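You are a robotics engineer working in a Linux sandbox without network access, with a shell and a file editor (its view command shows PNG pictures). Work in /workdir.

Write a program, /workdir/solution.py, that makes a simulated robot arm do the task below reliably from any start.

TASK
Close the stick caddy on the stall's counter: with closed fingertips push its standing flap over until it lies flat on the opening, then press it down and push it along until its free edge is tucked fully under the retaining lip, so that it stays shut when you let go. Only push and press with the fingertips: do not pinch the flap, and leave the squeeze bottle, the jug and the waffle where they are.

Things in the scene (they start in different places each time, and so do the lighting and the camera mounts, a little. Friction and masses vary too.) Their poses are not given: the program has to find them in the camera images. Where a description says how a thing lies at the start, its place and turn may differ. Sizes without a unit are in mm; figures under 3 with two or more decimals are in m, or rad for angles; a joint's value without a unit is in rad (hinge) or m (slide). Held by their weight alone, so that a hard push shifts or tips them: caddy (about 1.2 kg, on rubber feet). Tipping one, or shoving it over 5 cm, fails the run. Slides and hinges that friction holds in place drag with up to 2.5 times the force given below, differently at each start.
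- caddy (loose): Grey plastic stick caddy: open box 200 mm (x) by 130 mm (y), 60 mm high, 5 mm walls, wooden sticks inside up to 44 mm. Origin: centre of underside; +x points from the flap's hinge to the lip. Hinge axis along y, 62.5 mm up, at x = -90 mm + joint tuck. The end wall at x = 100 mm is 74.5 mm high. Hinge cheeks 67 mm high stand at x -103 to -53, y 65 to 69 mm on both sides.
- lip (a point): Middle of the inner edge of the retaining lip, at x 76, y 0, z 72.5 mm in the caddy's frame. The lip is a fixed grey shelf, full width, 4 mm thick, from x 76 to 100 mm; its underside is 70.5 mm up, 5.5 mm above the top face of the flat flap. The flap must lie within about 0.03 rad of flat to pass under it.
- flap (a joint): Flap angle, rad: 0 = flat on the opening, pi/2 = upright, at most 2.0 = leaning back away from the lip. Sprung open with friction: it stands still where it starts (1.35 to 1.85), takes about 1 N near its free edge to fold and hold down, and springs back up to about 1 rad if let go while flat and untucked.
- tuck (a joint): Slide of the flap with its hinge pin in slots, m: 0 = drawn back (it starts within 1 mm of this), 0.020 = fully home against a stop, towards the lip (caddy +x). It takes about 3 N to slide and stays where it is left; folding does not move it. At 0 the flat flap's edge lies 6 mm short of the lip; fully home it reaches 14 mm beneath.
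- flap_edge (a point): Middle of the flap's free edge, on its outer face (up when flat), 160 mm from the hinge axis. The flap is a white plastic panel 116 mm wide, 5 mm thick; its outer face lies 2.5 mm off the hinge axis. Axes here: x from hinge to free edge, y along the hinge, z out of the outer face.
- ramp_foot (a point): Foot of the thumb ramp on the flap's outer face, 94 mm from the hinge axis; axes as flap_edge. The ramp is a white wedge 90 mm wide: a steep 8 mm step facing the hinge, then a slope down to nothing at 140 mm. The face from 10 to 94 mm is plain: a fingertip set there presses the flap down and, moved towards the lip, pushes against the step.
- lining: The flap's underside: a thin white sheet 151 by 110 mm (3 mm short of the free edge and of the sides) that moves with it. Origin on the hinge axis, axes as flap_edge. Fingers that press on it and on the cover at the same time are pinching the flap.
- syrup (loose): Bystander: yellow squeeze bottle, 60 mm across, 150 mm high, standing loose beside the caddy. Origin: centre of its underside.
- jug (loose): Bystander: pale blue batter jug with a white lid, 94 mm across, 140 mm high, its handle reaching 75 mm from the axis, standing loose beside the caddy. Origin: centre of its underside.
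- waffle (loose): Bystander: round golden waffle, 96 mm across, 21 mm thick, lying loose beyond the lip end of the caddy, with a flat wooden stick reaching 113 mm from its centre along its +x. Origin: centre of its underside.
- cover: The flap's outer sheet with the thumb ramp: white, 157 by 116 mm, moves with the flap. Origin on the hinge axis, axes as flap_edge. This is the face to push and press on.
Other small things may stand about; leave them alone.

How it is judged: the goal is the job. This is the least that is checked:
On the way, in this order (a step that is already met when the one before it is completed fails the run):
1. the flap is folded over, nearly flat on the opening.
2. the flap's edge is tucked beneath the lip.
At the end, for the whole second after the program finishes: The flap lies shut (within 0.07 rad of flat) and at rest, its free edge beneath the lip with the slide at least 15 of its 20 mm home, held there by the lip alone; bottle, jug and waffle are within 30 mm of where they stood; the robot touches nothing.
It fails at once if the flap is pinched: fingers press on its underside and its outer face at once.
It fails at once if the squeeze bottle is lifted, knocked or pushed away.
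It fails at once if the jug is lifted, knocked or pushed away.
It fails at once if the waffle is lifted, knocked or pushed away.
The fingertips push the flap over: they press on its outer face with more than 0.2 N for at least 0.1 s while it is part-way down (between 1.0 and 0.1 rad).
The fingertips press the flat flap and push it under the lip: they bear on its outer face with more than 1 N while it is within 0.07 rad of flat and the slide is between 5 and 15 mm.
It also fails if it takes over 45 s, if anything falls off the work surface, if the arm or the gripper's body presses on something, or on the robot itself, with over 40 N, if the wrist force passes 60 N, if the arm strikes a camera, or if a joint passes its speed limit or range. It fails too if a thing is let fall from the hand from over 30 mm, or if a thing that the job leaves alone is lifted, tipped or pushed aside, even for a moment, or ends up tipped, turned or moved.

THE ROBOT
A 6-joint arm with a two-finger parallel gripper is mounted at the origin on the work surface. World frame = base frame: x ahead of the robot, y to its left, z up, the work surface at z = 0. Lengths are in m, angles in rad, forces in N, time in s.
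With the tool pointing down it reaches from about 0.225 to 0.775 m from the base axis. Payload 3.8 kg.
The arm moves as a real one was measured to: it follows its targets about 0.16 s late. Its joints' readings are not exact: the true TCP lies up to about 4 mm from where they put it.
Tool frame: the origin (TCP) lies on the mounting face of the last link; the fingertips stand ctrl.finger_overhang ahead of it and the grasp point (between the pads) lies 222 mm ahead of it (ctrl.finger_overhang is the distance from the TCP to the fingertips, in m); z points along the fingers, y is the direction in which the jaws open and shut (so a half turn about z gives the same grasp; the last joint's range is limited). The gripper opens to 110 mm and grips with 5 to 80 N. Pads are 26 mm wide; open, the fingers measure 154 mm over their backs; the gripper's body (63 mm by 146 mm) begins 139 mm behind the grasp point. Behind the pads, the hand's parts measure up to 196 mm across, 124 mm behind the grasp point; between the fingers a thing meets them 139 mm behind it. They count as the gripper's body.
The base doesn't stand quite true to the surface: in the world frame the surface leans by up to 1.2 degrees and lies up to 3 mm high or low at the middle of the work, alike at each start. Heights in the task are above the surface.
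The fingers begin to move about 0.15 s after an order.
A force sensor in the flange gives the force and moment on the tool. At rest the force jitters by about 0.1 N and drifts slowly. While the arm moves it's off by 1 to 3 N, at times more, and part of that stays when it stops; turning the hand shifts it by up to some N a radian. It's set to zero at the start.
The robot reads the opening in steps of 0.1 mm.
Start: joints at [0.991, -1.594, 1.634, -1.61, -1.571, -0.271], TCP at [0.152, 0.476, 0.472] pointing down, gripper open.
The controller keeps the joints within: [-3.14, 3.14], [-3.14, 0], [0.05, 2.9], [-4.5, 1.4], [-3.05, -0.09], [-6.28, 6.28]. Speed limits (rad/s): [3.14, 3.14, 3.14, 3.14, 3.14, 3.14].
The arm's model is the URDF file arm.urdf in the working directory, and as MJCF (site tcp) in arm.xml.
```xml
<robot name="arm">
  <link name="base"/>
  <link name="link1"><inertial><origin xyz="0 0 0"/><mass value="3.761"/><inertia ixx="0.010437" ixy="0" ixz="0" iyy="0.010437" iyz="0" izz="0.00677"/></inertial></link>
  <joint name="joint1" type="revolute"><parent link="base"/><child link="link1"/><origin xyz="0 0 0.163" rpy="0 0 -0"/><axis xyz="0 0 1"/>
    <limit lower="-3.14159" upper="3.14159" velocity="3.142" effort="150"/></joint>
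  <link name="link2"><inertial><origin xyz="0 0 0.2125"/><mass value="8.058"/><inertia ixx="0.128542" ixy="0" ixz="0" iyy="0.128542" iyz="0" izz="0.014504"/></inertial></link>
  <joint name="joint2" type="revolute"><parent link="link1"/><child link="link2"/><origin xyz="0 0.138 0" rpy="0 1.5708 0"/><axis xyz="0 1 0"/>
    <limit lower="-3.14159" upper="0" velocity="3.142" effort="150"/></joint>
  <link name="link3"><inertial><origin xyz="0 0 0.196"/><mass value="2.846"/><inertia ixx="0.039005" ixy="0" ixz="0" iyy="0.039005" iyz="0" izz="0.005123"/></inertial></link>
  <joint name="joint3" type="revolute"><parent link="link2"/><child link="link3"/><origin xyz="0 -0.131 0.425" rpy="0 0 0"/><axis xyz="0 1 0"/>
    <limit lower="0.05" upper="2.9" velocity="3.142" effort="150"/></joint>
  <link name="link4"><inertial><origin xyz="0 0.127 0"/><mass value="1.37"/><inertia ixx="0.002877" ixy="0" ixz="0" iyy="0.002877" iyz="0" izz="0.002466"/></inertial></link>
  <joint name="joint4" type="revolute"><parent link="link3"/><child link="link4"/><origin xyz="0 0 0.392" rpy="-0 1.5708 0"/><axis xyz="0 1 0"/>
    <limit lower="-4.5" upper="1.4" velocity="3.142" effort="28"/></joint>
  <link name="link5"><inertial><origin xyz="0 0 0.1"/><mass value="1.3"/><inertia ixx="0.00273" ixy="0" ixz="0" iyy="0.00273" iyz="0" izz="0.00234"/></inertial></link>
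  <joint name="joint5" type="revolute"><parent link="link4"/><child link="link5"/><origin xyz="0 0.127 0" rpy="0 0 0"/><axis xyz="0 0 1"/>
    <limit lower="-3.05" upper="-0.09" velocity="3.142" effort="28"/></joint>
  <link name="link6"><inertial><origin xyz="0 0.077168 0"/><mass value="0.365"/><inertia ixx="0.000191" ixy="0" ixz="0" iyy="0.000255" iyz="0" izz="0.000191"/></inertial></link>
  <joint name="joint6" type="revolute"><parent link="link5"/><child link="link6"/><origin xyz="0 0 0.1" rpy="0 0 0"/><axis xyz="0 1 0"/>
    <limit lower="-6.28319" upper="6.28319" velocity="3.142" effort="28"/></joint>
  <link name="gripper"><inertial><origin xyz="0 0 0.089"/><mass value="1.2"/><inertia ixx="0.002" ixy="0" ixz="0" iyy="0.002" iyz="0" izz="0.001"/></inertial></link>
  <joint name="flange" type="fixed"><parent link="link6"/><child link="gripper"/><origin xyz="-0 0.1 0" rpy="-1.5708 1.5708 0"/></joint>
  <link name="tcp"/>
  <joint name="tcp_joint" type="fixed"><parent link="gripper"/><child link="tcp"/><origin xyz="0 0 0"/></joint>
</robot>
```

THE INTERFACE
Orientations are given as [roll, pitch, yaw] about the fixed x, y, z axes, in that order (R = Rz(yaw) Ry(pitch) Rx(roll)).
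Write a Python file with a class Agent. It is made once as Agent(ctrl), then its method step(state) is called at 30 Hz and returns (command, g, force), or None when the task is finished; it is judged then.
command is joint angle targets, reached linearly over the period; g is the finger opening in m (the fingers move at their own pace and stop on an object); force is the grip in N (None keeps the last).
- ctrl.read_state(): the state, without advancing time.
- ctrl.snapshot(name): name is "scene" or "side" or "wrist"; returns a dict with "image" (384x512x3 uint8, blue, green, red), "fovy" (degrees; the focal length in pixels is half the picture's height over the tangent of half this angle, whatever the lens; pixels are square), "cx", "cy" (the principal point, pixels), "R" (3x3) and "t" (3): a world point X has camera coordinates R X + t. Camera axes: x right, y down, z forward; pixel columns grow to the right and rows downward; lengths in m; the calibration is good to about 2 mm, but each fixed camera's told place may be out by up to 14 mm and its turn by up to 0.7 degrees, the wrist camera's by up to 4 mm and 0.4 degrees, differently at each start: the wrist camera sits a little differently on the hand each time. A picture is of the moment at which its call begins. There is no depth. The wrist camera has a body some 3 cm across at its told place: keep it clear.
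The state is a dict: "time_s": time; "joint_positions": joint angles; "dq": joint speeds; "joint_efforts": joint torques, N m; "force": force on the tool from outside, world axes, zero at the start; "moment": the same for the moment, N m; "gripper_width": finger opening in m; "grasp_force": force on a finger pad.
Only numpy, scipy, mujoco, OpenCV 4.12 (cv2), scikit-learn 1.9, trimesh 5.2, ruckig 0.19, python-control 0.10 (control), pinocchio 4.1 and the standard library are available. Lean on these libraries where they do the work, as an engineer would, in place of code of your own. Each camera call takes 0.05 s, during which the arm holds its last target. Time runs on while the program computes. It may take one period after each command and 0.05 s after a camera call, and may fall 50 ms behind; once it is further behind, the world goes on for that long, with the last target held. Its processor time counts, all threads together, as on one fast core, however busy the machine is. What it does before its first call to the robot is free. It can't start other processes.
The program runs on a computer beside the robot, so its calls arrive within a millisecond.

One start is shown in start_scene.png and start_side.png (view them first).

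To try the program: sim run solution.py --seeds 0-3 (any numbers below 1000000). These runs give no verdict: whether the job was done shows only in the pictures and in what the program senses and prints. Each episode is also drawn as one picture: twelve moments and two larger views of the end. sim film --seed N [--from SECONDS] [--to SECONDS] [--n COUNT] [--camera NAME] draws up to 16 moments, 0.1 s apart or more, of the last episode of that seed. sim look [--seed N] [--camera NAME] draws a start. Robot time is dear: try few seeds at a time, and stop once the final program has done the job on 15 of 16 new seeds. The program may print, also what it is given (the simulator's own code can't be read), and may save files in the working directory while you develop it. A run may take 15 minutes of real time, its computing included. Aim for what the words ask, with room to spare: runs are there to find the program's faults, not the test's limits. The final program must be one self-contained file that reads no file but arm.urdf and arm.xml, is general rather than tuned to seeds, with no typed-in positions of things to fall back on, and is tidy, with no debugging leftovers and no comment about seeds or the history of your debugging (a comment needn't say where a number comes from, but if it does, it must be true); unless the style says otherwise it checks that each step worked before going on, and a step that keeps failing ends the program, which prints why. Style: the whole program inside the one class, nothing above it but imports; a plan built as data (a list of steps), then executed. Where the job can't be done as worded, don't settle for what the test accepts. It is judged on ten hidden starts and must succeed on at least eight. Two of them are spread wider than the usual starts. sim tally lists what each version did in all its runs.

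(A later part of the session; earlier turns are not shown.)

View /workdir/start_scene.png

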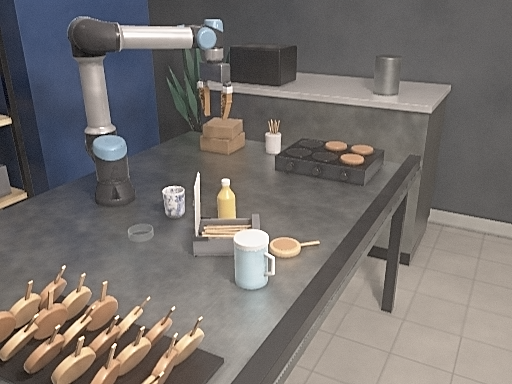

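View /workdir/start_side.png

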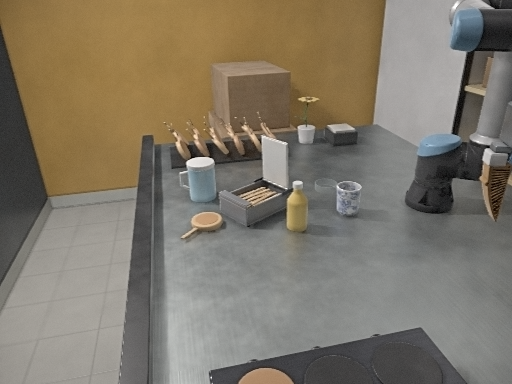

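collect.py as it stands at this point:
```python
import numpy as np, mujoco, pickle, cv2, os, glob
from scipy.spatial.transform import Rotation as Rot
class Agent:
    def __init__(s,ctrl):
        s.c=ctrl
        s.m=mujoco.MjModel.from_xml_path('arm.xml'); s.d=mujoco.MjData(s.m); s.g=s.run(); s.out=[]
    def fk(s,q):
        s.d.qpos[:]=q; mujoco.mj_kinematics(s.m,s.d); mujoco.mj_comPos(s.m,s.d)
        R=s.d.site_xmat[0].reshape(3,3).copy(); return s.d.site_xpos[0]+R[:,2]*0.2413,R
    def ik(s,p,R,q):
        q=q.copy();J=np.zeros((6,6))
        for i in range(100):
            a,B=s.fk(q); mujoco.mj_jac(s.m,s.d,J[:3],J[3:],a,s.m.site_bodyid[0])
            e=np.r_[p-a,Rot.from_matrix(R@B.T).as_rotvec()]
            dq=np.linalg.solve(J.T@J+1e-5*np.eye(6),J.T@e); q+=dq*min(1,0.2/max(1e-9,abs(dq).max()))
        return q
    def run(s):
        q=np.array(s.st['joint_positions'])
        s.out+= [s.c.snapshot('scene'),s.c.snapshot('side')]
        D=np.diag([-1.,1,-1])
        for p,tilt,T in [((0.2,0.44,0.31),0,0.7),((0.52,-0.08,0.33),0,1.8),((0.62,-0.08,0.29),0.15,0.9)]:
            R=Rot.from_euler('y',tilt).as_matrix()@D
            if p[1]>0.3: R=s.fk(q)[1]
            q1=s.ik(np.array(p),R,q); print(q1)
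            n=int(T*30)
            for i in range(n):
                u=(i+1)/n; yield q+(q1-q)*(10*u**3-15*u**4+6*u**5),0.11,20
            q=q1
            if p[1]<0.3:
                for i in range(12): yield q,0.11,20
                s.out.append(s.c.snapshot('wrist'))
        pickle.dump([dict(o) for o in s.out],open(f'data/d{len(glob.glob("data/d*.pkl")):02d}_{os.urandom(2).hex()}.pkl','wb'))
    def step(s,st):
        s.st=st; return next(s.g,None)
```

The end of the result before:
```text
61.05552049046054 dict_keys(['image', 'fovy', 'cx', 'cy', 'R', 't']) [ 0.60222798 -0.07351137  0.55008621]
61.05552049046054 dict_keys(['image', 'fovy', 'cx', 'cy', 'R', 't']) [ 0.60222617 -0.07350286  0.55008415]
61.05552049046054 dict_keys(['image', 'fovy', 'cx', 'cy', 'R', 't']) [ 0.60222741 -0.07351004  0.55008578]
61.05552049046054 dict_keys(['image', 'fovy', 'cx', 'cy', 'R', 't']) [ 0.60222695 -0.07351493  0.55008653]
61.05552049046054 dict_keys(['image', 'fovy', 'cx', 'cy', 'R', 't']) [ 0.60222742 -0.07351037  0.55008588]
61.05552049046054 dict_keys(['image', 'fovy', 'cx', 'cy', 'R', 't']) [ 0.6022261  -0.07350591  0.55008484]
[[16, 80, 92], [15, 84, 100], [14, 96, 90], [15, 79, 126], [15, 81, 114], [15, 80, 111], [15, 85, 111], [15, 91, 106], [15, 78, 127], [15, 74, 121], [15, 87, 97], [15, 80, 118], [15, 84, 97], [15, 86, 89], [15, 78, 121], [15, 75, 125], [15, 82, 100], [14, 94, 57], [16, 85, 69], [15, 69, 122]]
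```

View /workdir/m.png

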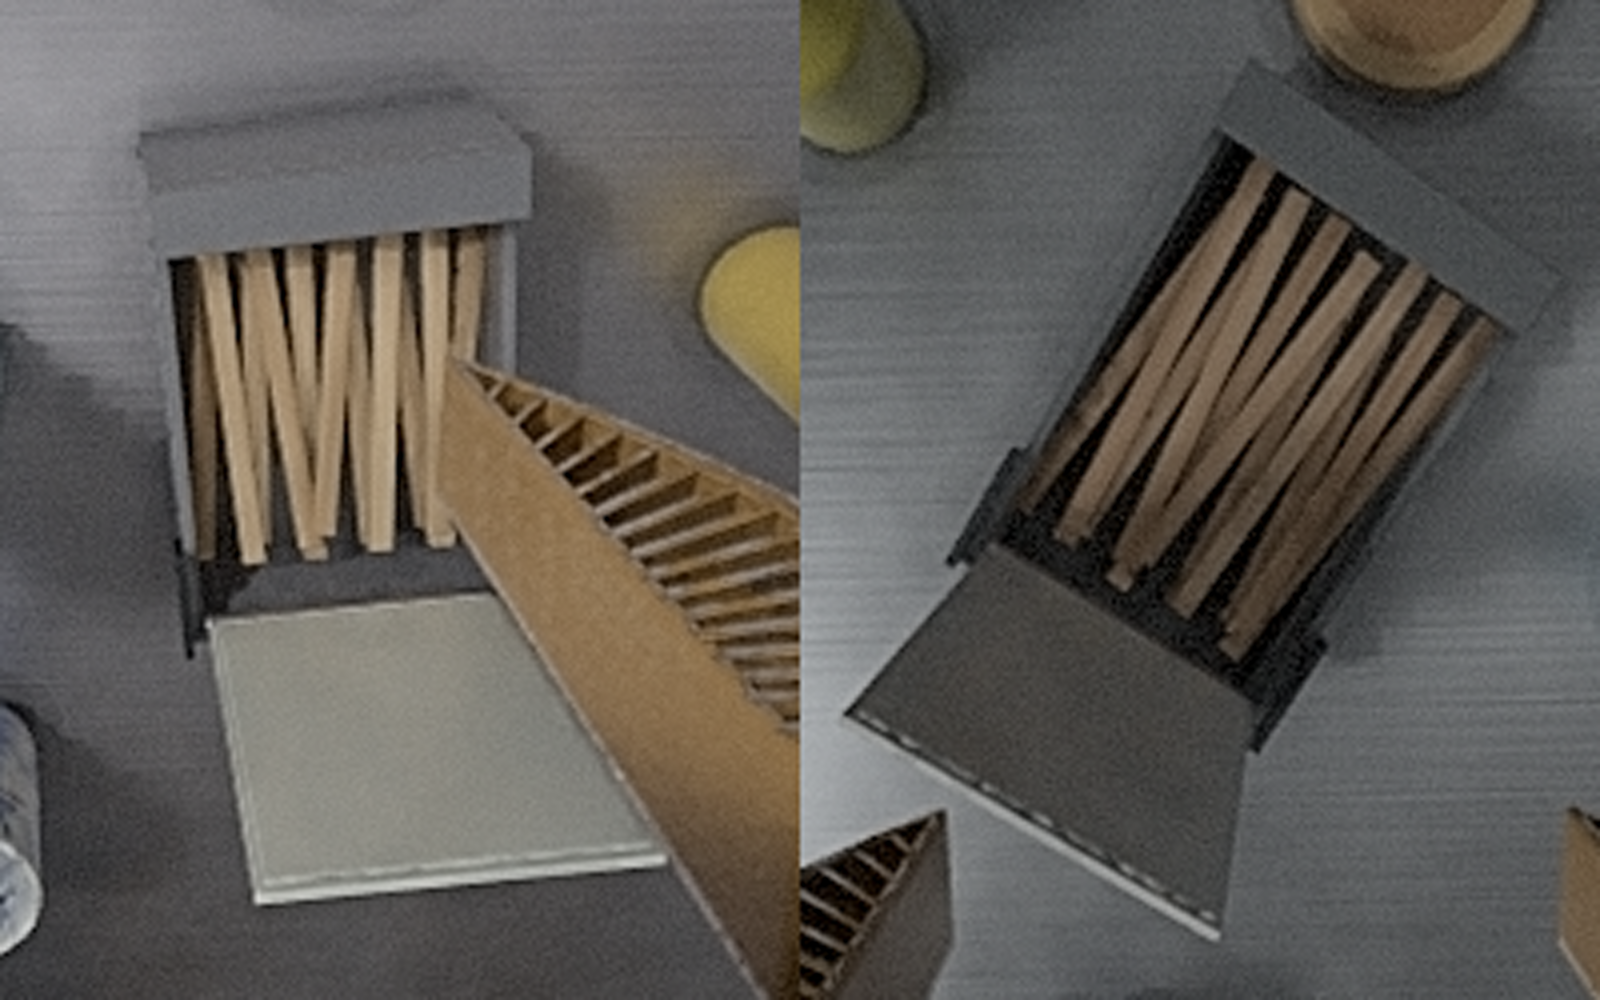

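```bash
cd /workdir; cat > solution.py <<'E'
import cv2
import mujoco
import numpy as np
import ruckig
from scipy.optimize import differential_evolution, least_squares
from scipy.spatial.transform import Rotation


class Agent:
    """Closes the stick caddy with closed fingertips, the hand pointing down throughout.

    The caddy is found by fitting its edges to wrist pictures. Its state is the vector
    (x, y, z, yaw, flap angle, tuck); the hand's pose is (x, y, z, yaw) of the fingertips.
    """

    DT = 1 / 30
    X, Y, Z, YAW, ANGLE, TUCK = range(6)

    # Caddy and flap, each in its own frame. Boxes are (low corner, high corner).
    HINGE = np.array([-0.090, 0.0, 0.0625])
    FLAP_LENGTH = 0.160
    FACE = 0.0025
    STEP = 0.094
    TRAVEL = 0.020
    STICKS_Z = 0.040
    FLAP_BOX = ((0.003, -0.058, -0.0025), (0.160, 0.058, 0.0025))
    LIP_BOX = ((0.076, -0.065, 0.0705), (0.100, 0.065, 0.0745))

    # Hand.
    OPEN = 0.110
    GRIP = 20.0
    TIP_HALF_WIDTH = 0.013

    # Hand poses from which the counter is searched, in turn.
    SURVEY = ((0.50, 0.0, 0.38, 0.0), (0.46, -0.22, 0.38, -0.3), (0.46, 0.22, 0.38, 0.3),
              (0.36, 0.0, 0.38, 0.0), (0.64, 0.0, 0.34, 0.0))
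    CLEAR_Z = 0.27       # fingertip height that clears the standing flap
    MIN_MATCH = 0.35     # mean edge strength at which a fit is believed

    def __init__(self, ctrl):
        cv2.setNumThreads(1)
        self.ctrl = ctrl
        self.model = mujoco.MjModel.from_xml_path("arm.xml")
        self.data = mujoco.MjData(self.model)
        self.body_edges, self.flap_edges = self.edge_model()

    # ------------------------------------------------------------------ kinematics

    def fingertips(self, q):
        """Position of the fingertips and orientation of the tool."""
        self.data.qpos[:] = q
        mujoco.mj_kinematics(self.model, self.data)
        site = self.data.site("tcp")
        turn = site.xmat.reshape(3, 3).copy()
        return site.xpos + turn[:, 2] * self.ctrl.finger_overhang, turn

    # ------------------------------------------------------------------ vision

    def edge_model(self):
        """Points along the edges of the box and of the flap, each with its edge's direction."""
        def sample(segments):
            points, directions = [], []
            for a, b in np.array(segments) / 1000:
                length = np.linalg.norm(b - a)
                count = max(2, round(length / 0.008))
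                points.append(a + np.outer((np.arange(count) + 0.5) / count, b - a))
                directions.append(np.tile((b - a) / length, (count, 1)))
            return np.vstack(points), np.vstack(directions)

        body = [((x, -65, 74.5), (x, 65, 74.5)) for x in (76, 100)]
        flap = [((3, -58, z), (3, 58, z)) for z in (-2.5, 2.5)]
        flap += [((160, -58, z), (160, 58, z)) for z in (-2.5, 2.5)]
        for s in (-1, 1):
            body += [((76, 65 * s, 74.5), (100, 65 * s, 74.5)),
                     ((-53, 60 * s, 60), (76, 60 * s, 60)),
                     ((-53, 65 * s, 60), (76, 65 * s, 60)),
                     ((-103, 69 * s, 67), (-53, 69 * s, 67))]
            flap += [((3, 58 * s, 0), (160, 58 * s, 0))]
        return sample(body), sample(flap)

    def prepare(self, shot, q, opening):
        """Adds what the fit needs to a wrist picture: its gradients and where the fingers hide it."""
        view = dict(shot, R=np.array(shot["R"]), t=np.array(shot["t"]))
        height, width = shot["image"].shape[:2]
        focal = height / 2 / np.tan(np.radians(shot["fovy"]) / 2)
        view["K"] = np.array([[focal, 0, shot["cx"]], [0, focal, shot["cy"]], [0, 0, 1]])
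        view["eye"] = -view["R"].T @ view["t"]

        clear = np.zeros((height, width), np.uint8)
        clear[2:-2, 2:-2] = 1
        tips, turn = self.fingertips(q)
        for side in (-1, 1):
            outline = [(x, side * (opening / 2 + y), z) for x in (-0.018, 0.018)
                       for y, z in ((-0.006, 0.006), (0.008, 0.006), (0.036, -0.06), (0.06, -0.17), (-0.006, -0.17))]
            pixels = self.project(view, tips + np.array(outline) @ turn.T)
            cv2.fillConvexPoly(clear, cv2.convexHull(pixels.astype(np.int32)), 0)
        view["clear"] = clear

        grey = np.log(cv2.cvtColor(shot["image"], cv2.COLOR_BGR2GRAY).astype(np.float32) + 20)
        view["gradients"] = {}
        for blur in (0.8, 1.8):
            soft = cv2.GaussianBlur(grey, (0, 0), blur)
            gx, gy = (cv2.Sobel(soft, cv2.CV_32F, *d, scale=blur / 8) for d in ((1, 0), (0, 1)))
            view["gradients"][blur] = np.dstack([gx, gy, clear.astype(np.float32)])
        return view

    @staticmethod
    def project(view, points):
        image = (points @ view["R"].T + view["t"]) @ view["K"].T
        return image[..., :2] / image[..., 2:]

    @staticmethod
    def hidden_by(box, points, eye):
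        """Whether the box, shrunk a little, cuts the line of sight from each point to the eye."""
        ray = eye - points + 1e-9
        a = (np.array(box[0]) + 3e-4 - points) / ray
        b = (np.array(box[1]) - 3e-4 - points) / ray
        return np.maximum(np.minimum(a, b).max(-1), 0) < np.maximum(a, b).min(-1)

    def edge_strengths(self, view, states, blur):
        """For each state and model point: the picture's edge strength there (0 to 1), and whether it is in sight."""
        count = len(states)
        place = states[:, None, :3]
        turn = Rotation.from_rotvec(np.outer(states[:, self.YAW], [0, 0, 1])).as_matrix()
        fold = Rotation.from_rotvec(np.outer(states[:, self.ANGLE], [0, -1, 0])).as_matrix()
        hinge = (self.HINGE + np.outer(states[:, self.TUCK], [1, 0, 0]))[:, None]
        points, directions = (np.concatenate([np.tile(body, (count, 1, 1)), flap @ fold.swapaxes(1, 2) + shift], 1)
                              for body, flap, shift in zip(self.body_edges, self.flap_edges, (hinge, 0)))
        eye = (view["eye"] - place) @ turn
        hidden = self.hidden_by(self.LIP_BOX, points, eye)
        hidden |= self.hidden_by(self.FLAP_BOX, (points - hinge) @ fold, (eye - hinge) @ fold)

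        pixels, ahead = (self.project(view, p @ turn.swapaxes(1, 2) + place)
                         for p in (points, points + 0.001 * directions))
        along = ahead - pixels
        along /= np.linalg.norm(along, axis=-1, keepdims=True) + 1e-9
        found = cv2.remap(view["gradients"][blur], pixels.astype(np.float32), None, cv2.INTER_LINEAR)
        across = np.abs(found[..., 0] * along[..., 1] - found[..., 1] * along[..., 0])
        astray = np.abs(found[..., 0] * along[..., 0] + found[..., 1] * along[..., 1])
        strength = np.maximum(across - 2 * astray, 0)
        return strength / (strength + 0.02), ~hidden & (found[..., 2] > 0.99)

    def fit(self, views, state, spread, blur):
        """The state within state +- spread whose edges best match the views, and how well they do."""
        free = np.flatnonzero(spread)
        state, spread = np.array(state, float), np.array(spread)

        def cost(values):
            states = np.tile(state, (values.shape[1], 1))
            states[:, free] = values.T
            results = (self.edge_strengths(view, states, blur) for view in views)
            return -sum(((strength - 0.2) * seen).sum(1) for strength, seen in results)

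        bounds = np.column_stack([state - spread, state + spread])[free]
        state[free] = differential_evolution(cost, bounds, popsize=12, maxiter=35, tol=0.002, recombination=0.9,
                                             vectorized=True, updating="deferred", polish=False, rng=0).x
        strength, seen = np.hstack([self.edge_strengths(view, state[None], 0.8) for view in views])
        return state, (strength * seen).sum() / max(seen.sum(), seen.size / 2)

    def find_sticks(self, view):
        """Place and direction (up to a half turn) of the best patch of wood-coloured stripes."""
        cell = 0.002
        xs, ys = np.meshgrid(np.arange(0.15, 0.85, cell), np.arange(-0.55, 0.55, cell))
        pixels = self.project(view, np.dstack([xs, ys, np.full_like(xs, self.STICKS_Z)])).astype(np.float32)
        plan = cv2.remap(view["image"], pixels, None, cv2.INTER_LINEAR)
        clear = cv2.remap(view["clear"], pixels, None, cv2.INTER_NEAREST)
        wood = cv2.inRange(cv2.cvtColor(cv2.blur(plan, (5, 5)), cv2.COLOR_BGR2HSV), (5, 40, 25), (24, 190, 255)) > 0
        grey = np.log(plan[..., 2].astype(np.float32) + 20)
        gx, gy = (cv2.Sobel(grey, cv2.CV_32F, *d, scale=1 / 8) for d in ((1, 0), (0, 1)))
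        weight = wood * clear / (gx ** 2 + gy ** 2 + 0.05 ** 2)
        stripes = [(weight * part).astype(np.float32) for part in (gy ** 2 - gx ** 2, -2 * gx * gy)]

        u, v = np.meshgrid(*[np.arange(-45, 46) * cell] * 2)
        rough = [cv2.GaussianBlur(part, (0, 0), 0.03 / cell) for part in stripes]
        peak = np.unravel_index(np.hypot(*rough).argmax(), xs.shape)
        yaw = np.arctan2(rough[1][peak], rough[0][peak]) / 2
        c, s = np.cos(yaw), np.sin(yaw)
        patch = ((np.abs(c * u + s * v) < 0.075) & (np.abs(c * v - s * u) < 0.055)).astype(np.float32)
        aligned = np.cos(2 * yaw) * stripes[0] + np.sin(2 * yaw) * stripes[1]
        response = cv2.filter2D(aligned.astype(np.float32), -1, patch / patch.sum())
        peak = np.unravel_index(response.argmax(), xs.shape)
        return xs[peak], ys[peak], yaw, response[peak]
E
cat > off.py <<'E'
import numpy as np,cv2,pickle,glob,time,types
from solution import Agent
from scipy.spatial.transform import Rotation as Rot
import collect
A=Agent(types.SimpleNamespace(finger_overhang=0.2413)); B=collect.Agent(None)
q0=np.array([0,-1.5,1.5,-1.57,-1.57,-1.57]);D=np.diag([-1.,1,-1])
Q=[B.ik(np.array(p),Rot.from_euler('y',t).as_matrix()@D,q0) for p,t in [((0.52,-0.08,0.33),0),((0.62,-0.08,0.29),0.15)]]
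def draw(v,s):
    im=cv2.resize(v['image'],None,fx=2,fy=2); im[cv2.resize(v['clear'],None,fx=2,fy=2)==0]//=2
    P=np.vstack([A.body_edges[0],Rot.from_euler('y',-s[4]).apply(A.flap_edges[0])+A.HINGE+[s[5],0,0]])
    px=A.project(v,Rot.from_euler('z',s[3]).apply(P)+s[:3]); e,seen=A.edge_strengths(v,s[None],0.8)
    for p,a,b in zip(px,e[0],seen[0]):
        if b: cv2.circle(im,tuple(np.round(p*2+0.5).astype(int)),1,(0,255,0) if a>0.4 else (0,0,255),-1)
    return im
if __name__=='__main__':
  out=[];np.set_printoptions(precision=4,suppress=True)
  for f in sorted(glob.glob('data/d*.pkl')):
    d=pickle.load(open(f,'rb')); t=time.process_time()
    V=[A.prepare(d[2+i],Q[i],0.11) for i in (0,1)]
    x,y,yaw,r=A.find_sticks(V[0]); print(f,x,y,yaw,r,time.process_time()-t)
    R=[A.fit(V[:1],[x,y,0,yaw+k,1.6,0],[.03,.03,0,.2,.4,0],1.8) for k in (0,np.pi)]; print(R,time.process_time()-t)
    s=max(R,key=lambda a:a[1])[0]
    s,m=A.fit(V,s,[.008,.008,.012,.05,.2,0],0.8); print(s,m,time.process_time()-t)
    out.append(draw(V[0],s)[:640,:768])
  cv2.imwrite('m.png',np.vstack([np.hstack(out[:3]),np.hstack(out[3:6])]))
E
OMP_NUM_THREADS=1 python off.py
```

View /workdir/m.png

```text
data/d00_3f1b.pkl 0.4940000000000003 -0.1659999999999997 0.11146802 0.5059674 0.046265871999999986
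[(array([ 0.4965, -0.1662,  0.    ,  0.1285,  1.4142,  0.    ]), np.float64(0.5801166279478672)), (array([ 0.513 , -0.1645,  0.    ,  3.2348,  1.4874,  0.    ]), np.float64(0.38387883860539534))] 0.33635489100000004
[ 0.497  -0.1677 -0.0036  0.1197  1.4324  0.    ] 0.66251753559493 0.6483914099999999
data/d01_aa9d.pkl 0.5360000000000004 0.03800000000000048 -0.4635791 0.5890173 0.03444711700000003
[(array([ 0.5388,  0.0381,  0.    , -0.4713,  1.6721,  0.    ]), np.float64(0.6935759333554218)), (array([0.528 , 0.0433, 0.    , 2.6184, 1.7367, 0.    ]), np.float64(0.4889816148936997))] 0.3334453719999999
[ 0.538   0.0393  0.0006 -0.4767  1.6635  0.    ] 0.6893908457906159 0.669074263
data/d02_94ba.pkl 0.5000000000000003 0.12200000000000055 0.5404469 0.5364321 0.035873926000000056
[(array([0.4983, 0.1204, 0.    , 0.5318, 1.6256, 0.    ]), np.float64(0.6433414581160892)), (array([0.5087, 0.1225, 0.    , 3.7204, 1.3281, 0.    ]), np.float64(0.49239434343824473))] 0.30543966300000003
[0.4995 0.114  0.0086 0.5563 1.5384 0.    ] 0.668711340474196 0.632769047
data/d03_f3a9.pkl 0.5940000000000004 -0.08599999999999963 -0.5616794 0.5734387 0.03704772600000039
[(array([ 0.5906, -0.0877,  0.    , -0.5688,  1.7645,  0.    ]), np.float64(0.6034567324977121)), (array([ 0.6001, -0.0935,  0.    ,  2.5658,  1.9821,  0.    ]), np.float64(0.41549094868230496))] 0.27373458400000006
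[ 0.5906 -0.0867  0.0001 -0.5627  1.7607  0.    ] 0.6569009663995221 0.573741869
data/d04_74f9.pkl 0.5840000000000004 4.440892098500626e-16 -0.47718477 0.5493372 0.03611878599999985
[(array([ 0.5867,  0.0017,  0.    , -0.4786,  1.6679,  0.    ]), np.float64(0.640574022624171)), (array([0.578 , 0.0053, 0.    , 2.6089, 1.6007, 0.    ]), np.float64(0.3971490576727958))] 0.323362956
[ 0.585   0.0023 -0.0041 -0.4877  1.6685  0.    ] 0.6438370169285416 0.6507793799999999
data/d05_bc92.pkl 0.5200000000000004 0.1740000000000006 -0.23382384 0.54568624 0.03654508600000028
[(array([ 0.5243,  0.1701,  0.    , -0.2457,  1.3945,  0.    ]), np.float64(0.6465073184033688)), (array([0.5362, 0.165 , 0.    , 2.8865, 1.6085, 0.    ]), np.float64(0.43070163992991845))] 0.3169848780000004
[ 0.5231  0.1696  0.0014 -0.2476  1.3702  0.    ] 0.7111389131218877 0.551677947
```

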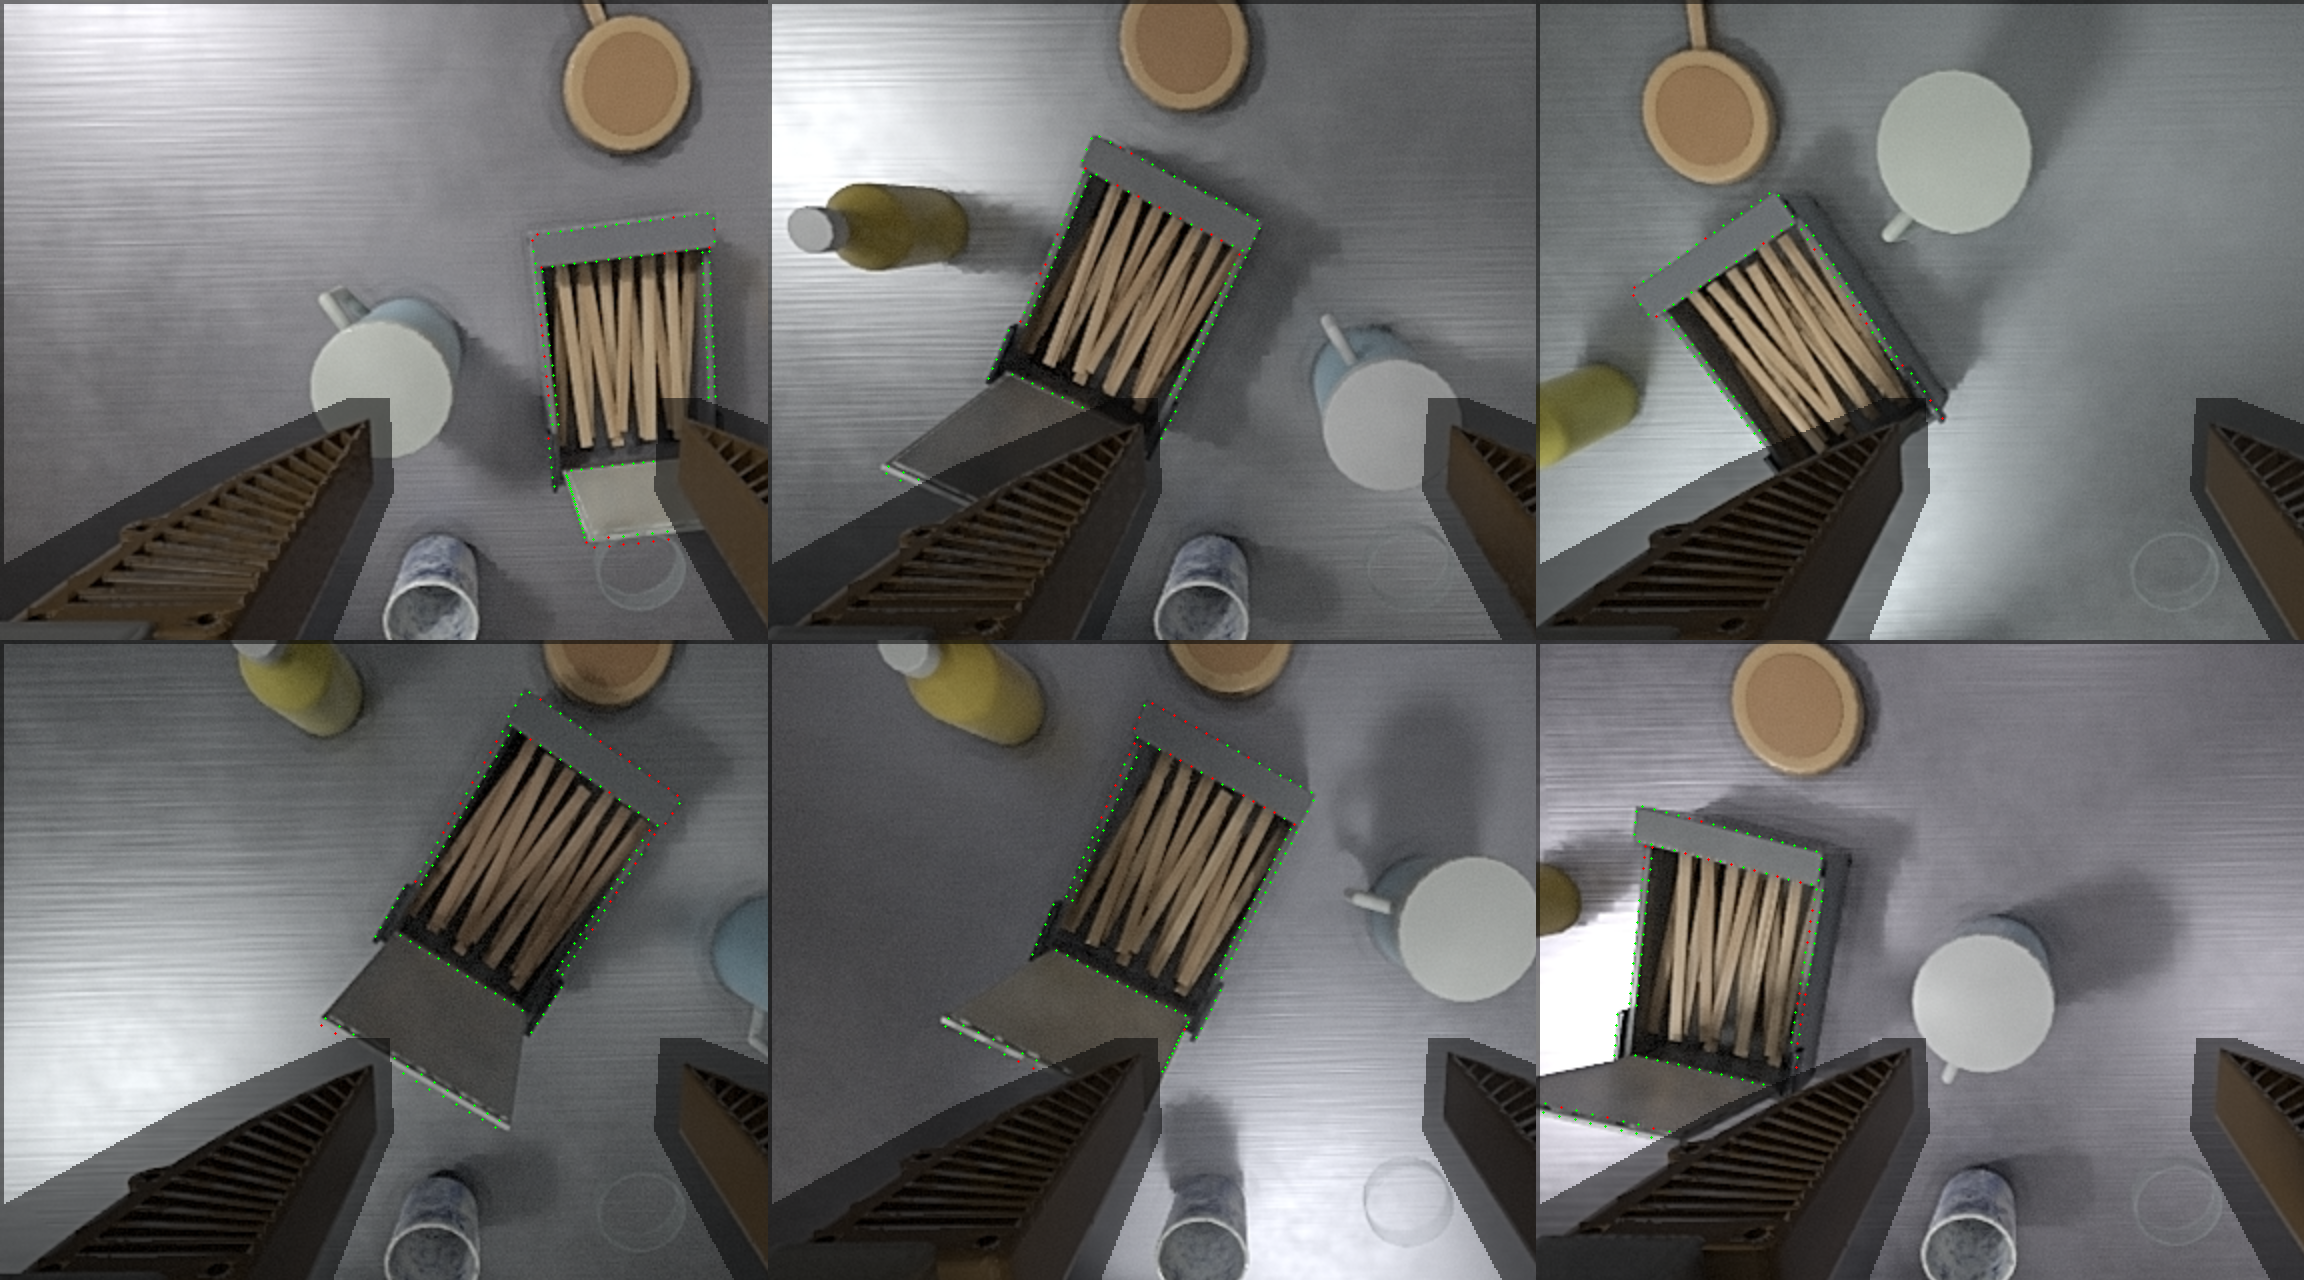

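```bash
cd /workdir; python - <<'E'
s=open('solution.py').read()
s=s.replace("""            flap += [((3, 58 * s, 0), (160, 58 * s, 0))]
""","""            flap += [((3, 58 * s, z), (160, 58 * s, z)) for z in (-2.5, 2.5)]
""")
s=s.replace("""        for s in (-1, 1):
            body +=""","""        flap += [((94, -45, 10.5), (94, 45, 10.5))]
        for s in (-1, 1):
            body +=""")
a=s.index("    # Hand poses from"); b=s.index("    # ------------------------------------------------------------------ kinematics")
s=s[:a]+'''    # Hand poses from which the counter is searched, in turn.
    SURVEY = ((0.50, 0.0, 0.36, 0.0), (0.46, -0.22, 0.36, -0.3), (0.46, 0.22, 0.36, 0.3),
              (0.36, 0.0, 0.36, 0.0), (0.64, 0.0, 0.34, 0.0))
    CLEAR_Z = 0.275      # fingertip height that clears the standing flap
    MIN_STRIPES = 0.25   # share of a patch that must look like sticks
    MIN_MATCH = 0.45     # mean edge strength at which a fit is believed

    # Pushing. A radius is the distance from the hinge to the fingertips' leading corner.
    TIP_RADIUS = 0.138
    TIP_ANGLE = 0.80
    PRESS_RADIUS = 0.080
    PRESS_FORCE = 7.0
    STOP_FORCE = 10.0
    JAM_FORCE = 15.0

    TRIES = 3
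    TIME_LIMIT = 43.0

    def __init__(self, ctrl):
        cv2.setNumThreads(1)
        self.ctrl = ctrl
        self.model = mujoco.MjModel.from_xml_path("arm.xml")
        self.data = mujoco.MjData(self.model)
        self.body_edges, self.flap_edges = self.edge_model()

        self.state = ctrl.read_state()
        self.q = np.array(self.state["joint_positions"])
        self.pose = self.pose_at(self.q)
        self.opening = self.OPEN
        self.force_zero = np.zeros(3)
        self.caddy = None
        self.survey_view = None

        # A step returns None if it worked and the reason if not; the plan then resumes at "retry".
        plan = [
            dict(name="find", run=self.find_caddy, retry="find"),
            dict(name="measure", run=self.measure_caddy, retry="find"),
            dict(name="tip", run=self.tip_flap, retry="tip"),
            dict(name="fold", run=self.fold_flap, retry="tip"),
            dict(name="tuck", run=self.tuck_flap, retry="tip"),
            dict(name="let go", run=self.let_go, retry="tip"),
        ]
        self.commands = self.execute(plan)

    def step(self, state):
        self.state = state
        if state["time_s"] > self.TIME_LIMIT:
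            print("Stopped: out of time.")
            return None
        return next(self.commands, None)

    def execute(self, plan):
        names = [step["name"] for step in plan]
        failures = dict.fromkeys(names, 0)
        index = 0
        while index < len(plan):
            step = plan[index]
            reason = yield from step["run"]()
            if reason is None:
                index += 1
                continue
            print(f"Step '{step['name']}' failed: {reason}.")
            failures[step["name"]] += 1
            yield from self.rise(self.CLEAR_Z)
            if failures[step["name"]] == self.TRIES:
                print(f"Stopped: step '{step['name']}' failed {self.TRIES} times.")
                return
            index = names.index(step["retry"])
            if step["retry"] == "tip":
                yield from self.inspect()
        print(f"Caddy shut: flap at {self.caddy[self.ANGLE]:.3f} rad, slide {self.caddy[self.TUCK] * 1000:.1f} mm home.")

    # ------------------------------------------------------------------ steps

    def find_caddy(self):
        """Looks down on the counter until the sticks, and the caddy round them, are seen."""
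        yield from self.rise(self.CLEAR_Z + 0.03)
        for pose in self.SURVEY:
            yield from self.swing(pose)
            view = yield from self.look()
            x, y, yaw, stripes = self.find_sticks(view)
            if stripes < self.MIN_STRIPES:
                continue
            fits = [self.fit([view], (x, y, 0, heading, 1.6, 0), (0.03, 0.03, 0, 0.2, 0.4, 0), blur=1.8)
                    for heading in (yaw, yaw - np.copysign(np.pi, yaw))]
            caddy, match = max(fits, key=lambda result: result[1])
            if match > self.MIN_MATCH:
                self.caddy, self.survey_view = caddy, view
                return None
        return "no caddy in sight"

    def measure_caddy(self):
        """Refines the caddy's state in a closer picture, square to it."""
        yield from self.move(self.over_caddy(-0.04, self.CLEAR_Z))
        view = yield from self.look()
        caddy, _ = self.fit([view], self.caddy, (0.012, 0.012, 0, 0.08, 0.35, 0), blur=1.8)
        self.caddy, match = self.fit([view], caddy, (0.004, 0.004, 0.012, 0.03, 0.08, 0), blur=0.8)
        return None if match > self.MIN_MATCH else f"the caddy's edges match poorly ({match:.2f})"

    def tip_flap(self):
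        """Pushes the standing flap near its free edge until it leans well over the opening."""
        if self.caddy[self.ANGLE] < 1.2:
            return None
        self.opening = 0.0
        first = min(self.caddy[self.ANGLE], np.pi / 2)
        overhang = max(0.0, -self.FLAP_LENGTH * np.cos(self.caddy[self.ANGLE]))
        behind = self.on_flap(self.TIP_RADIUS, first) - self.forward() * (overhang + 0.025)
        yield from self.move([*behind[:2], self.CLEAR_Z, behind[3]])
        yield from self.move(behind)
        yield from self.tare()
        if self.state["gripper_width"] > 0.005:
            return "the fingers did not close"
        yield from self.move(self.on_flap(self.TIP_RADIUS, first), speed=0.07)
        if not (yield from self.fold(self.TIP_RADIUS, first, self.TIP_ANGLE, speed=0.7)):
            return "the flap is blocked"
        yield from self.move(self.on_flap(self.TIP_RADIUS, 1.15), speed=0.12)
        match = yield from self.inspect()
        if match < self.MIN_MATCH or self.caddy[self.ANGLE] >= 1.2:
            return f"the flap is not seen leaning over ({self.caddy[self.ANGLE]:.2f} rad, match {match:.2f})"
        return None

    def fold_flap(self):
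        """Folds the flap by its plain face, behind the ramp, and presses until it bears on its stop."""
        self.opening = 0.0
        first = self.caddy[self.ANGLE] + 0.2
        start = self.on_flap(self.PRESS_RADIUS, first)
        yield from self.move([*start[:2], self.pose[2], start[3]])
        yield from self.move(start)
        yield from self.tare()
        if not (yield from self.fold(self.PRESS_RADIUS, first, 0.16, speed=0.8)):
            return "the flap is blocked"
        flat = self.on_flap(self.PRESS_RADIUS, 0.0)
        while self.load()[1] < self.PRESS_FORCE:
            if self.pose[2] < flat[2] - 0.015:
                return "the fingertips met nothing firm"
            yield self.command(self.pose - [0, 0, 0.006 * self.DT, 0])
        for _ in range(10):
            yield self.command(self.pose + self.keep_pressing())
        return None

    def tuck_flap(self):
        """Keeps the flap pressed down and pushes it towards the lip until the slide stops."""
        origin = self.pose
        home = self.STEP - self.PRESS_RADIUS + self.TRAVEL - self.caddy[self.TUCK]
        while True:
            gone = (self.pose - origin) @ self.forward()
            push = self.load()[0]
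            if gone > home - 0.007 and push > self.STOP_FORCE or gone > home + 0.008:
                return None
            if push > self.JAM_FORCE:
                return f"the flap jammed {(home - gone) * 1000:.0f} mm short of home"
            speed = 0.015 if gone < home - 0.010 else 0.007
            yield self.command(self.pose + self.forward() * speed * self.DT + self.keep_pressing())

    def let_go(self):
        """Backs off the step, lifts clear and checks that the flap stays shut."""
        yield from self.move(self.pose - 0.002 * self.forward() + [0, 0, 0.004, 0], speed=0.02)
        match = yield from self.inspect()
        angle, tuck = self.caddy[[self.ANGLE, self.TUCK]]
        if match < self.MIN_MATCH or angle > 0.1 or tuck < self.TRAVEL - 0.003:
            return f"the flap is not seen shut ({angle:.2f} rad, slide {tuck * 1000:.1f} mm, match {match:.2f})"
        return None

    def inspect(self):
        """Lifts the hand over the caddy and measures it afresh; returns how well its edges match."""
        yield from self.rise(0.245)
        yield from self.move(self.over_caddy(-0.06, self.pose[2]))
        view = yield from self.look()
        guesses = [((0.3, 0.01), (0.3, 0.011)), ((0.0, 0.01), (0.0, 0.012)), ((0.9, 0.003), (0.3, 0.004)), ((1.6, 0.003), (0.4, 0.004))]
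        fits = [self.fit([view], (*self.caddy[:4], *flap), (0.008, 0.006, 0, 0.04, *spread), blur=1.8)
                for flap, spread in guesses]
        caddy = max(fits, key=lambda result: result[1])[0]
        caddy, match = self.fit([view], caddy, (0.003, 0.003, 0.004, 0.02, 0.04, 0.004), blur=0.8)
        if match > self.MIN_MATCH:
            self.caddy = caddy
        return match

    # ------------------------------------------------------------------ hand poses and forces

    def forward(self):
        """The change of hand pose for a unit move towards the lip."""
        return np.array([np.cos(self.caddy[self.YAW]), np.sin(self.caddy[self.YAW]), 0, 0])

    def over_caddy(self, x, z):
        """Hand pose at (x, 0, z) in the caddy's frame, with the camera on the lip's side."""
        return self.caddy[:4] + x * self.forward() + [0, 0, z, 0]

    def on_flap(self, radius, angle):
        """Hand pose that puts the fingertips' leading corner on the flap's outer face."""
        c, s = np.cos(angle), np.sin(angle)
        x = self.HINGE[0] + self.caddy[self.TUCK] + radius * c - self.FACE * s - self.TIP_HALF_WIDTH
        return self.over_caddy(x, self.HINGE[2] + radius * s + self.FACE * c)

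    def tare(self):
        yield from self.hold(0.25)
        readings = []
        for _ in range(5):
            yield self.command()
            readings.append(self.state["force"])
        self.force_zero = np.mean(readings, axis=0)

    def load(self):
        """How hard the fingertips push towards the lip, and how hard they press down."""
        force = self.state["force"] - self.force_zero
        return -force @ self.forward()[:3], force[2]

    def keep_pressing(self):
        """The change of hand pose, for one period, that steers the downward force to its target."""
        speed = np.clip(0.0004 * (self.load()[1] - self.PRESS_FORCE), -0.003, 0.003)
        return np.array([0, 0, speed * self.DT, 0])

    # ------------------------------------------------------------------ motion

    def command(self, pose=None):
        if pose is not None:
            self.pose = np.array(pose, float)
            self.q = self.joints_for(self.pose)
        return self.q.copy(), self.opening, self.GRIP

    def hold(self, seconds):
        for _ in range(round(seconds / self.DT)):
            yield self.command()

    def profile(self, start, goal, speed):
        """Points, one a period, of a smooth straight run from rest to rest."""
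        request = ruckig.InputParameter(len(start))
        request.current_position, request.target_position = list(start), list(goal)
        speed = np.broadcast_to(speed, len(start))
        request.max_velocity, request.max_acceleration, request.max_jerk = (list(speed * k) for k in (1, 4, 30))
        request.synchronization = ruckig.Synchronization.Phase
        run = ruckig.Trajectory(len(start))
        ruckig.Ruckig(len(start)).calculate(request, run)
        for time in np.arange(self.DT, run.duration + self.DT, self.DT):
            yield np.array(run.at_time(min(time, run.duration))[0])

    def move(self, goal, speed=0.25):
        for pose in self.profile(self.pose, goal, (speed, speed, speed, 1.2)):
            yield self.command(pose)

    def rise(self, height):
        if self.pose[2] < height:
            yield from self.move([*self.pose[:2], height, self.pose[3]])

    def swing(self, goal):
        """A long move, made in joint space."""
        for self.q in self.profile(self.q, self.joints_for(goal), 1.1):
            yield self.command()
        self.pose = np.array(goal)

    def fold(self, radius, first, last, speed):
        """Carries the fingertips round the hinge; returns whether the flap gave way."""
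        for angle, in self.profile([first], [last], speed):
            yield self.command(self.on_flap(radius, angle))
            if np.hypot(*self.load()) > self.JAM_FORCE:
                return False
        return True

'''+s[b:]
s=s.replace('''    # ------------------------------------------------------------------ vision
''','''    def pose_at(self, q):
        tips, turn = self.fingertips(q)
        return np.array([*tips, np.arctan2(-turn[1, 0], -turn[0, 0])])

    def joints_for(self, pose):
        """Joint angles for a hand pose, found from the present target."""
        wanted = Rotation.from_euler("yz", [np.pi, pose[3]]).as_matrix()

        def error(q):
            tips, turn = self.fingertips(q)
            return np.concatenate([tips - pose[:3], 0.2 * (turn - wanted).ravel()])

        return least_squares(error, self.q, method="lm", xtol=1e-6).x

    # ------------------------------------------------------------------ vision

    def look(self):
        """Lets the arm settle and takes a wrist picture."""
        yield from self.hold(0.35)
        return self.prepare(self.ctrl.snapshot("wrist"), self.state["joint_positions"], self.state["gripper_width"])
''')
open('solution.py','w').write(s)
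E
cat > mkdev.sh <<'E'
cp solution.py dev.py; cat >> dev.py <<'F'

import pickle,os
Base=Agent
class Agent(Base):
    def __init__(s,c):
        s.log=[];s.fits=[];s.tag=os.urandom(2).hex();s.phase='';np.set_printoptions(precision=4,suppress=True);print('tag',s.tag)
        super().__init__(c)
    def execute(s,plan):
        def wrap(n,f):
            def g():
                s.phase=n; return (yield from f())
            return g
        for p in plan: p['run']=wrap(p['name'],p['run'])
        yield from super().execute(plan)
    def fit(s,v,st,sp,blur):
        r=super().fit(v,st,sp,blur); print('  ',s.phase,round(s.state['time_s'],1),blur,r[0],round(r[1],3))
        s.fits.append((s.phase,{k:v[0][k] for k in ('image','R','t','fovy','cx','cy')},np.array(s.state['joint_positions']),s.state['gripper_width'],blur,r)); return r
    def step(s,st):
        r=super().step(st)
        if s.caddy is not None: s.log.append((st['time_s'],s.phase,*s.load(),s.pose.copy(),s.pose_at(st['joint_positions']),s.caddy.copy(),np.array(st['force'])))
        if r is None: pickle.dump((s.log,s.fits),open(f'data/run_{s.tag}.pkl','wb'))
        return r
F
E
cat > plot.py <<'E'
import sys,pickle,numpy as np,cv2
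from off import A,draw
rows=[]
for tag in sys.argv[1:]:
    log,fits=pickle.load(open(f'data/run_{tag}.pkl','rb'))
    ims=[cv2.resize(draw(A.prepare(f[1],f[2],f[3]),f[5][0])[:620,212:812],(500,516)) for f in fits if f[4]==0.8][:3]
    ims+=[np.zeros((516,500,3),np.uint8)]*(3-len(ims))
    P=np.full((516,700,3),255,np.uint8); L=[l for l in log if l[1] in('tip','fold','tuck','let go')]
    t=np.array([l[0] for l in L]); X=(t-t[0])/(t[-1]-t[0])*699
    for f in range(0,20,5): cv2.line(P,(0,450-f*22),(700,450-f*22),(200,200,200))
    for k,c in((2,(0,0,255)),(3,(255,0,0))): cv2.polylines(P,[np.c_[X,450-22*np.array([l[k] for l in L])].astype(np.int32)],False,c)
    cv2.putText(P,tag,(5,20),0,.6,(0,0,0)); rows.append(np.hstack(ims+[P]))
cv2.imwrite('m.png',np.vstack(rows))
E
cat > tr.py <<'E'
import sys,pickle,numpy as np
log,fits=pickle.load(open(f'data/run_{sys.argv[1]}.pkl','rb'))
for l in log[::int(sys.argv[2])]:
    if l[1] in('fold','tuck','let go') and l[4][2]<0.1:
        c=l[6];f=np.array([np.cos(c[3]),np.sin(c[3])])
        print(f'{l[0]:.2f} {l[1]} push {l[2]:.1f} press {l[3]:.1f} cmd {(l[4]-c[:4])[:2]@f*1e3:.1f} {(l[4][2]-c[2])*1e3:.1f} act {(l[5]-c[:4])[:2]@f*1e3:.1f} {(l[5][2]-c[2])*1e3:.1f}')
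E
sh mkdev.sh; sim run dev.py --seeds 0
```

```text
seed 0: ran (44.33 s, 4.85 s of it while the program computed)
  peaks (forces smoothed over 0.04 s; joint_speed as a share of its limit): {'wrist_N': 10.86, 'joint_speed': 0.35}
  printed:
    tag 6fe4
       find 2.6 1.8 [ 0.592  -0.0862  0.     -0.5576  1.7562  0.    ] 0.583
       find 2.6 1.8 [ 0.5816 -0.0844  0.      2.5585  1.9616  0.    ] 0.387
       measure 4.1 1.8 [ 0.5913 -0.0869  0.     -0.5609  1.7662  0.    ] 0.638
       measure 4.1 0.8 [ 0.5917 -0.0859  0.0011 -0.5558  1.7592  0.    ] 0.672
       tip 11.0 1.8 [ 0.592  -0.0864  0.0011 -0.561   0.0049 -0.001 ] 0.429
       tip 11.0 1.8 [ 0.5921 -0.0864  0.0011 -0.5627  0.     -0.0015] 0.424
       tip 11.0 1.8 [ 0.5917 -0.0869  0.0011 -0.5718  1.0272  0.0009] 0.567
       tip 11.0 1.8 [ 0.5917 -0.0861  0.0011 -0.5755  1.2101  0.0019] 0.395
       tip 11.0 0.8 [ 0.5909 -0.0856  0.0037 -0.5627  1.0028  0.0012] 0.65
       let go 25.3 1.8 [ 0.5926 -0.0862  0.0037 -0.5654  0.0011  0.0071] 0.703
       let go 25.3 1.8 [ 0.5926 -0.0862  0.0037 -0.5643  0.      0.0071] 0.701
       let go 25.3 1.8 [ 0.5924 -0.0855  0.0037 -0.5715  0.983  -0.    ] 0.536
       let go 25.3 1.8 [ 0.5926 -0.0864  0.0037 -0.5632  1.2277  0.0001] 0.561
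       let go 25.3 0.8 [ 0.5932 -0.0862  0.0011 -0.5726  0.0206  0.0067] 0.729
    Step 'let go' failed: the flap is not seen shut (0.02 rad, slide 6.7 mm, match 0.73).
       let go 27.3 1.8 [ 0.593  -0.0863  0.0011 -0.5593  0.0629  0.0065] 0.688
       let go 27.3 1.8 [ 0.5937 -0.0866  0.0011 -0.564   0.      0.015 ] 0.756
       let go 27.3 1.8 [ 0.593  -0.0863  0.0011 -0.5604  1.0519 -0.001 ] 0.54
       let go 27.3 1.8 [ 0.5929 -0.086   0.0011 -0.5625  1.2343 -0.001 ] 0.577
       let go 27.3 0.8 [ 0.594  -0.0859 -0.0017 -0.5675  0.0168  0.0148] 0.769
       let go 38.9 1.8 [ 0.5959 -0.0879 -0.0017 -0.5636  0.0788  0.0059] 0.7
       let go 38.9 1.8 [ 0.5959 -0.0882 -0.0017 -0.5633  0.      0.0147] 0.754
       let go 38.9 1.8 [ 0.5958 -0.088  -0.0017 -0.5643  1.0504 -0.0009] 0.486
       let go 38.9 1.8 [ 0.5959 -0.0882 -0.0017 -0.5622  1.2333 -0.0009] 0.547
       let go 38.9 0.8 [ 0.5961 -0.0882  0.0018 -0.5675  0.0244  0.0149] 0.776
    Step 'let go' failed: the flap is not seen shut (0.02 rad, slide 14.9 mm, match 0.78).
       let go 41.0 1.8 [ 0.5952 -0.0876  0.0018 -0.5643  0.0615  0.0066] 0.715
       let go 41.0 1.8 [ 0.595  -0.0875  0.0018 -0.5631  0.      0.0065] 0.703
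       let go 41.0 1.8 [ 0.5951 -0.0875  0.0018 -0.5642  1.0157 -0.0007] 0.522
       let go 41.0 1.8 [ 0.595  -0.0875  0.0018 -0.5641  1.234  -0.0005] 0.593
       let go 41.0 0.8 [ 0.5961 -0.0875 -0.0018 -0.5663  0.0681  0.0065] 0.731
    Stopped: out of time.
seed 0 drawn, picture: /workdir/pics/film_8_0.png
1 run
```

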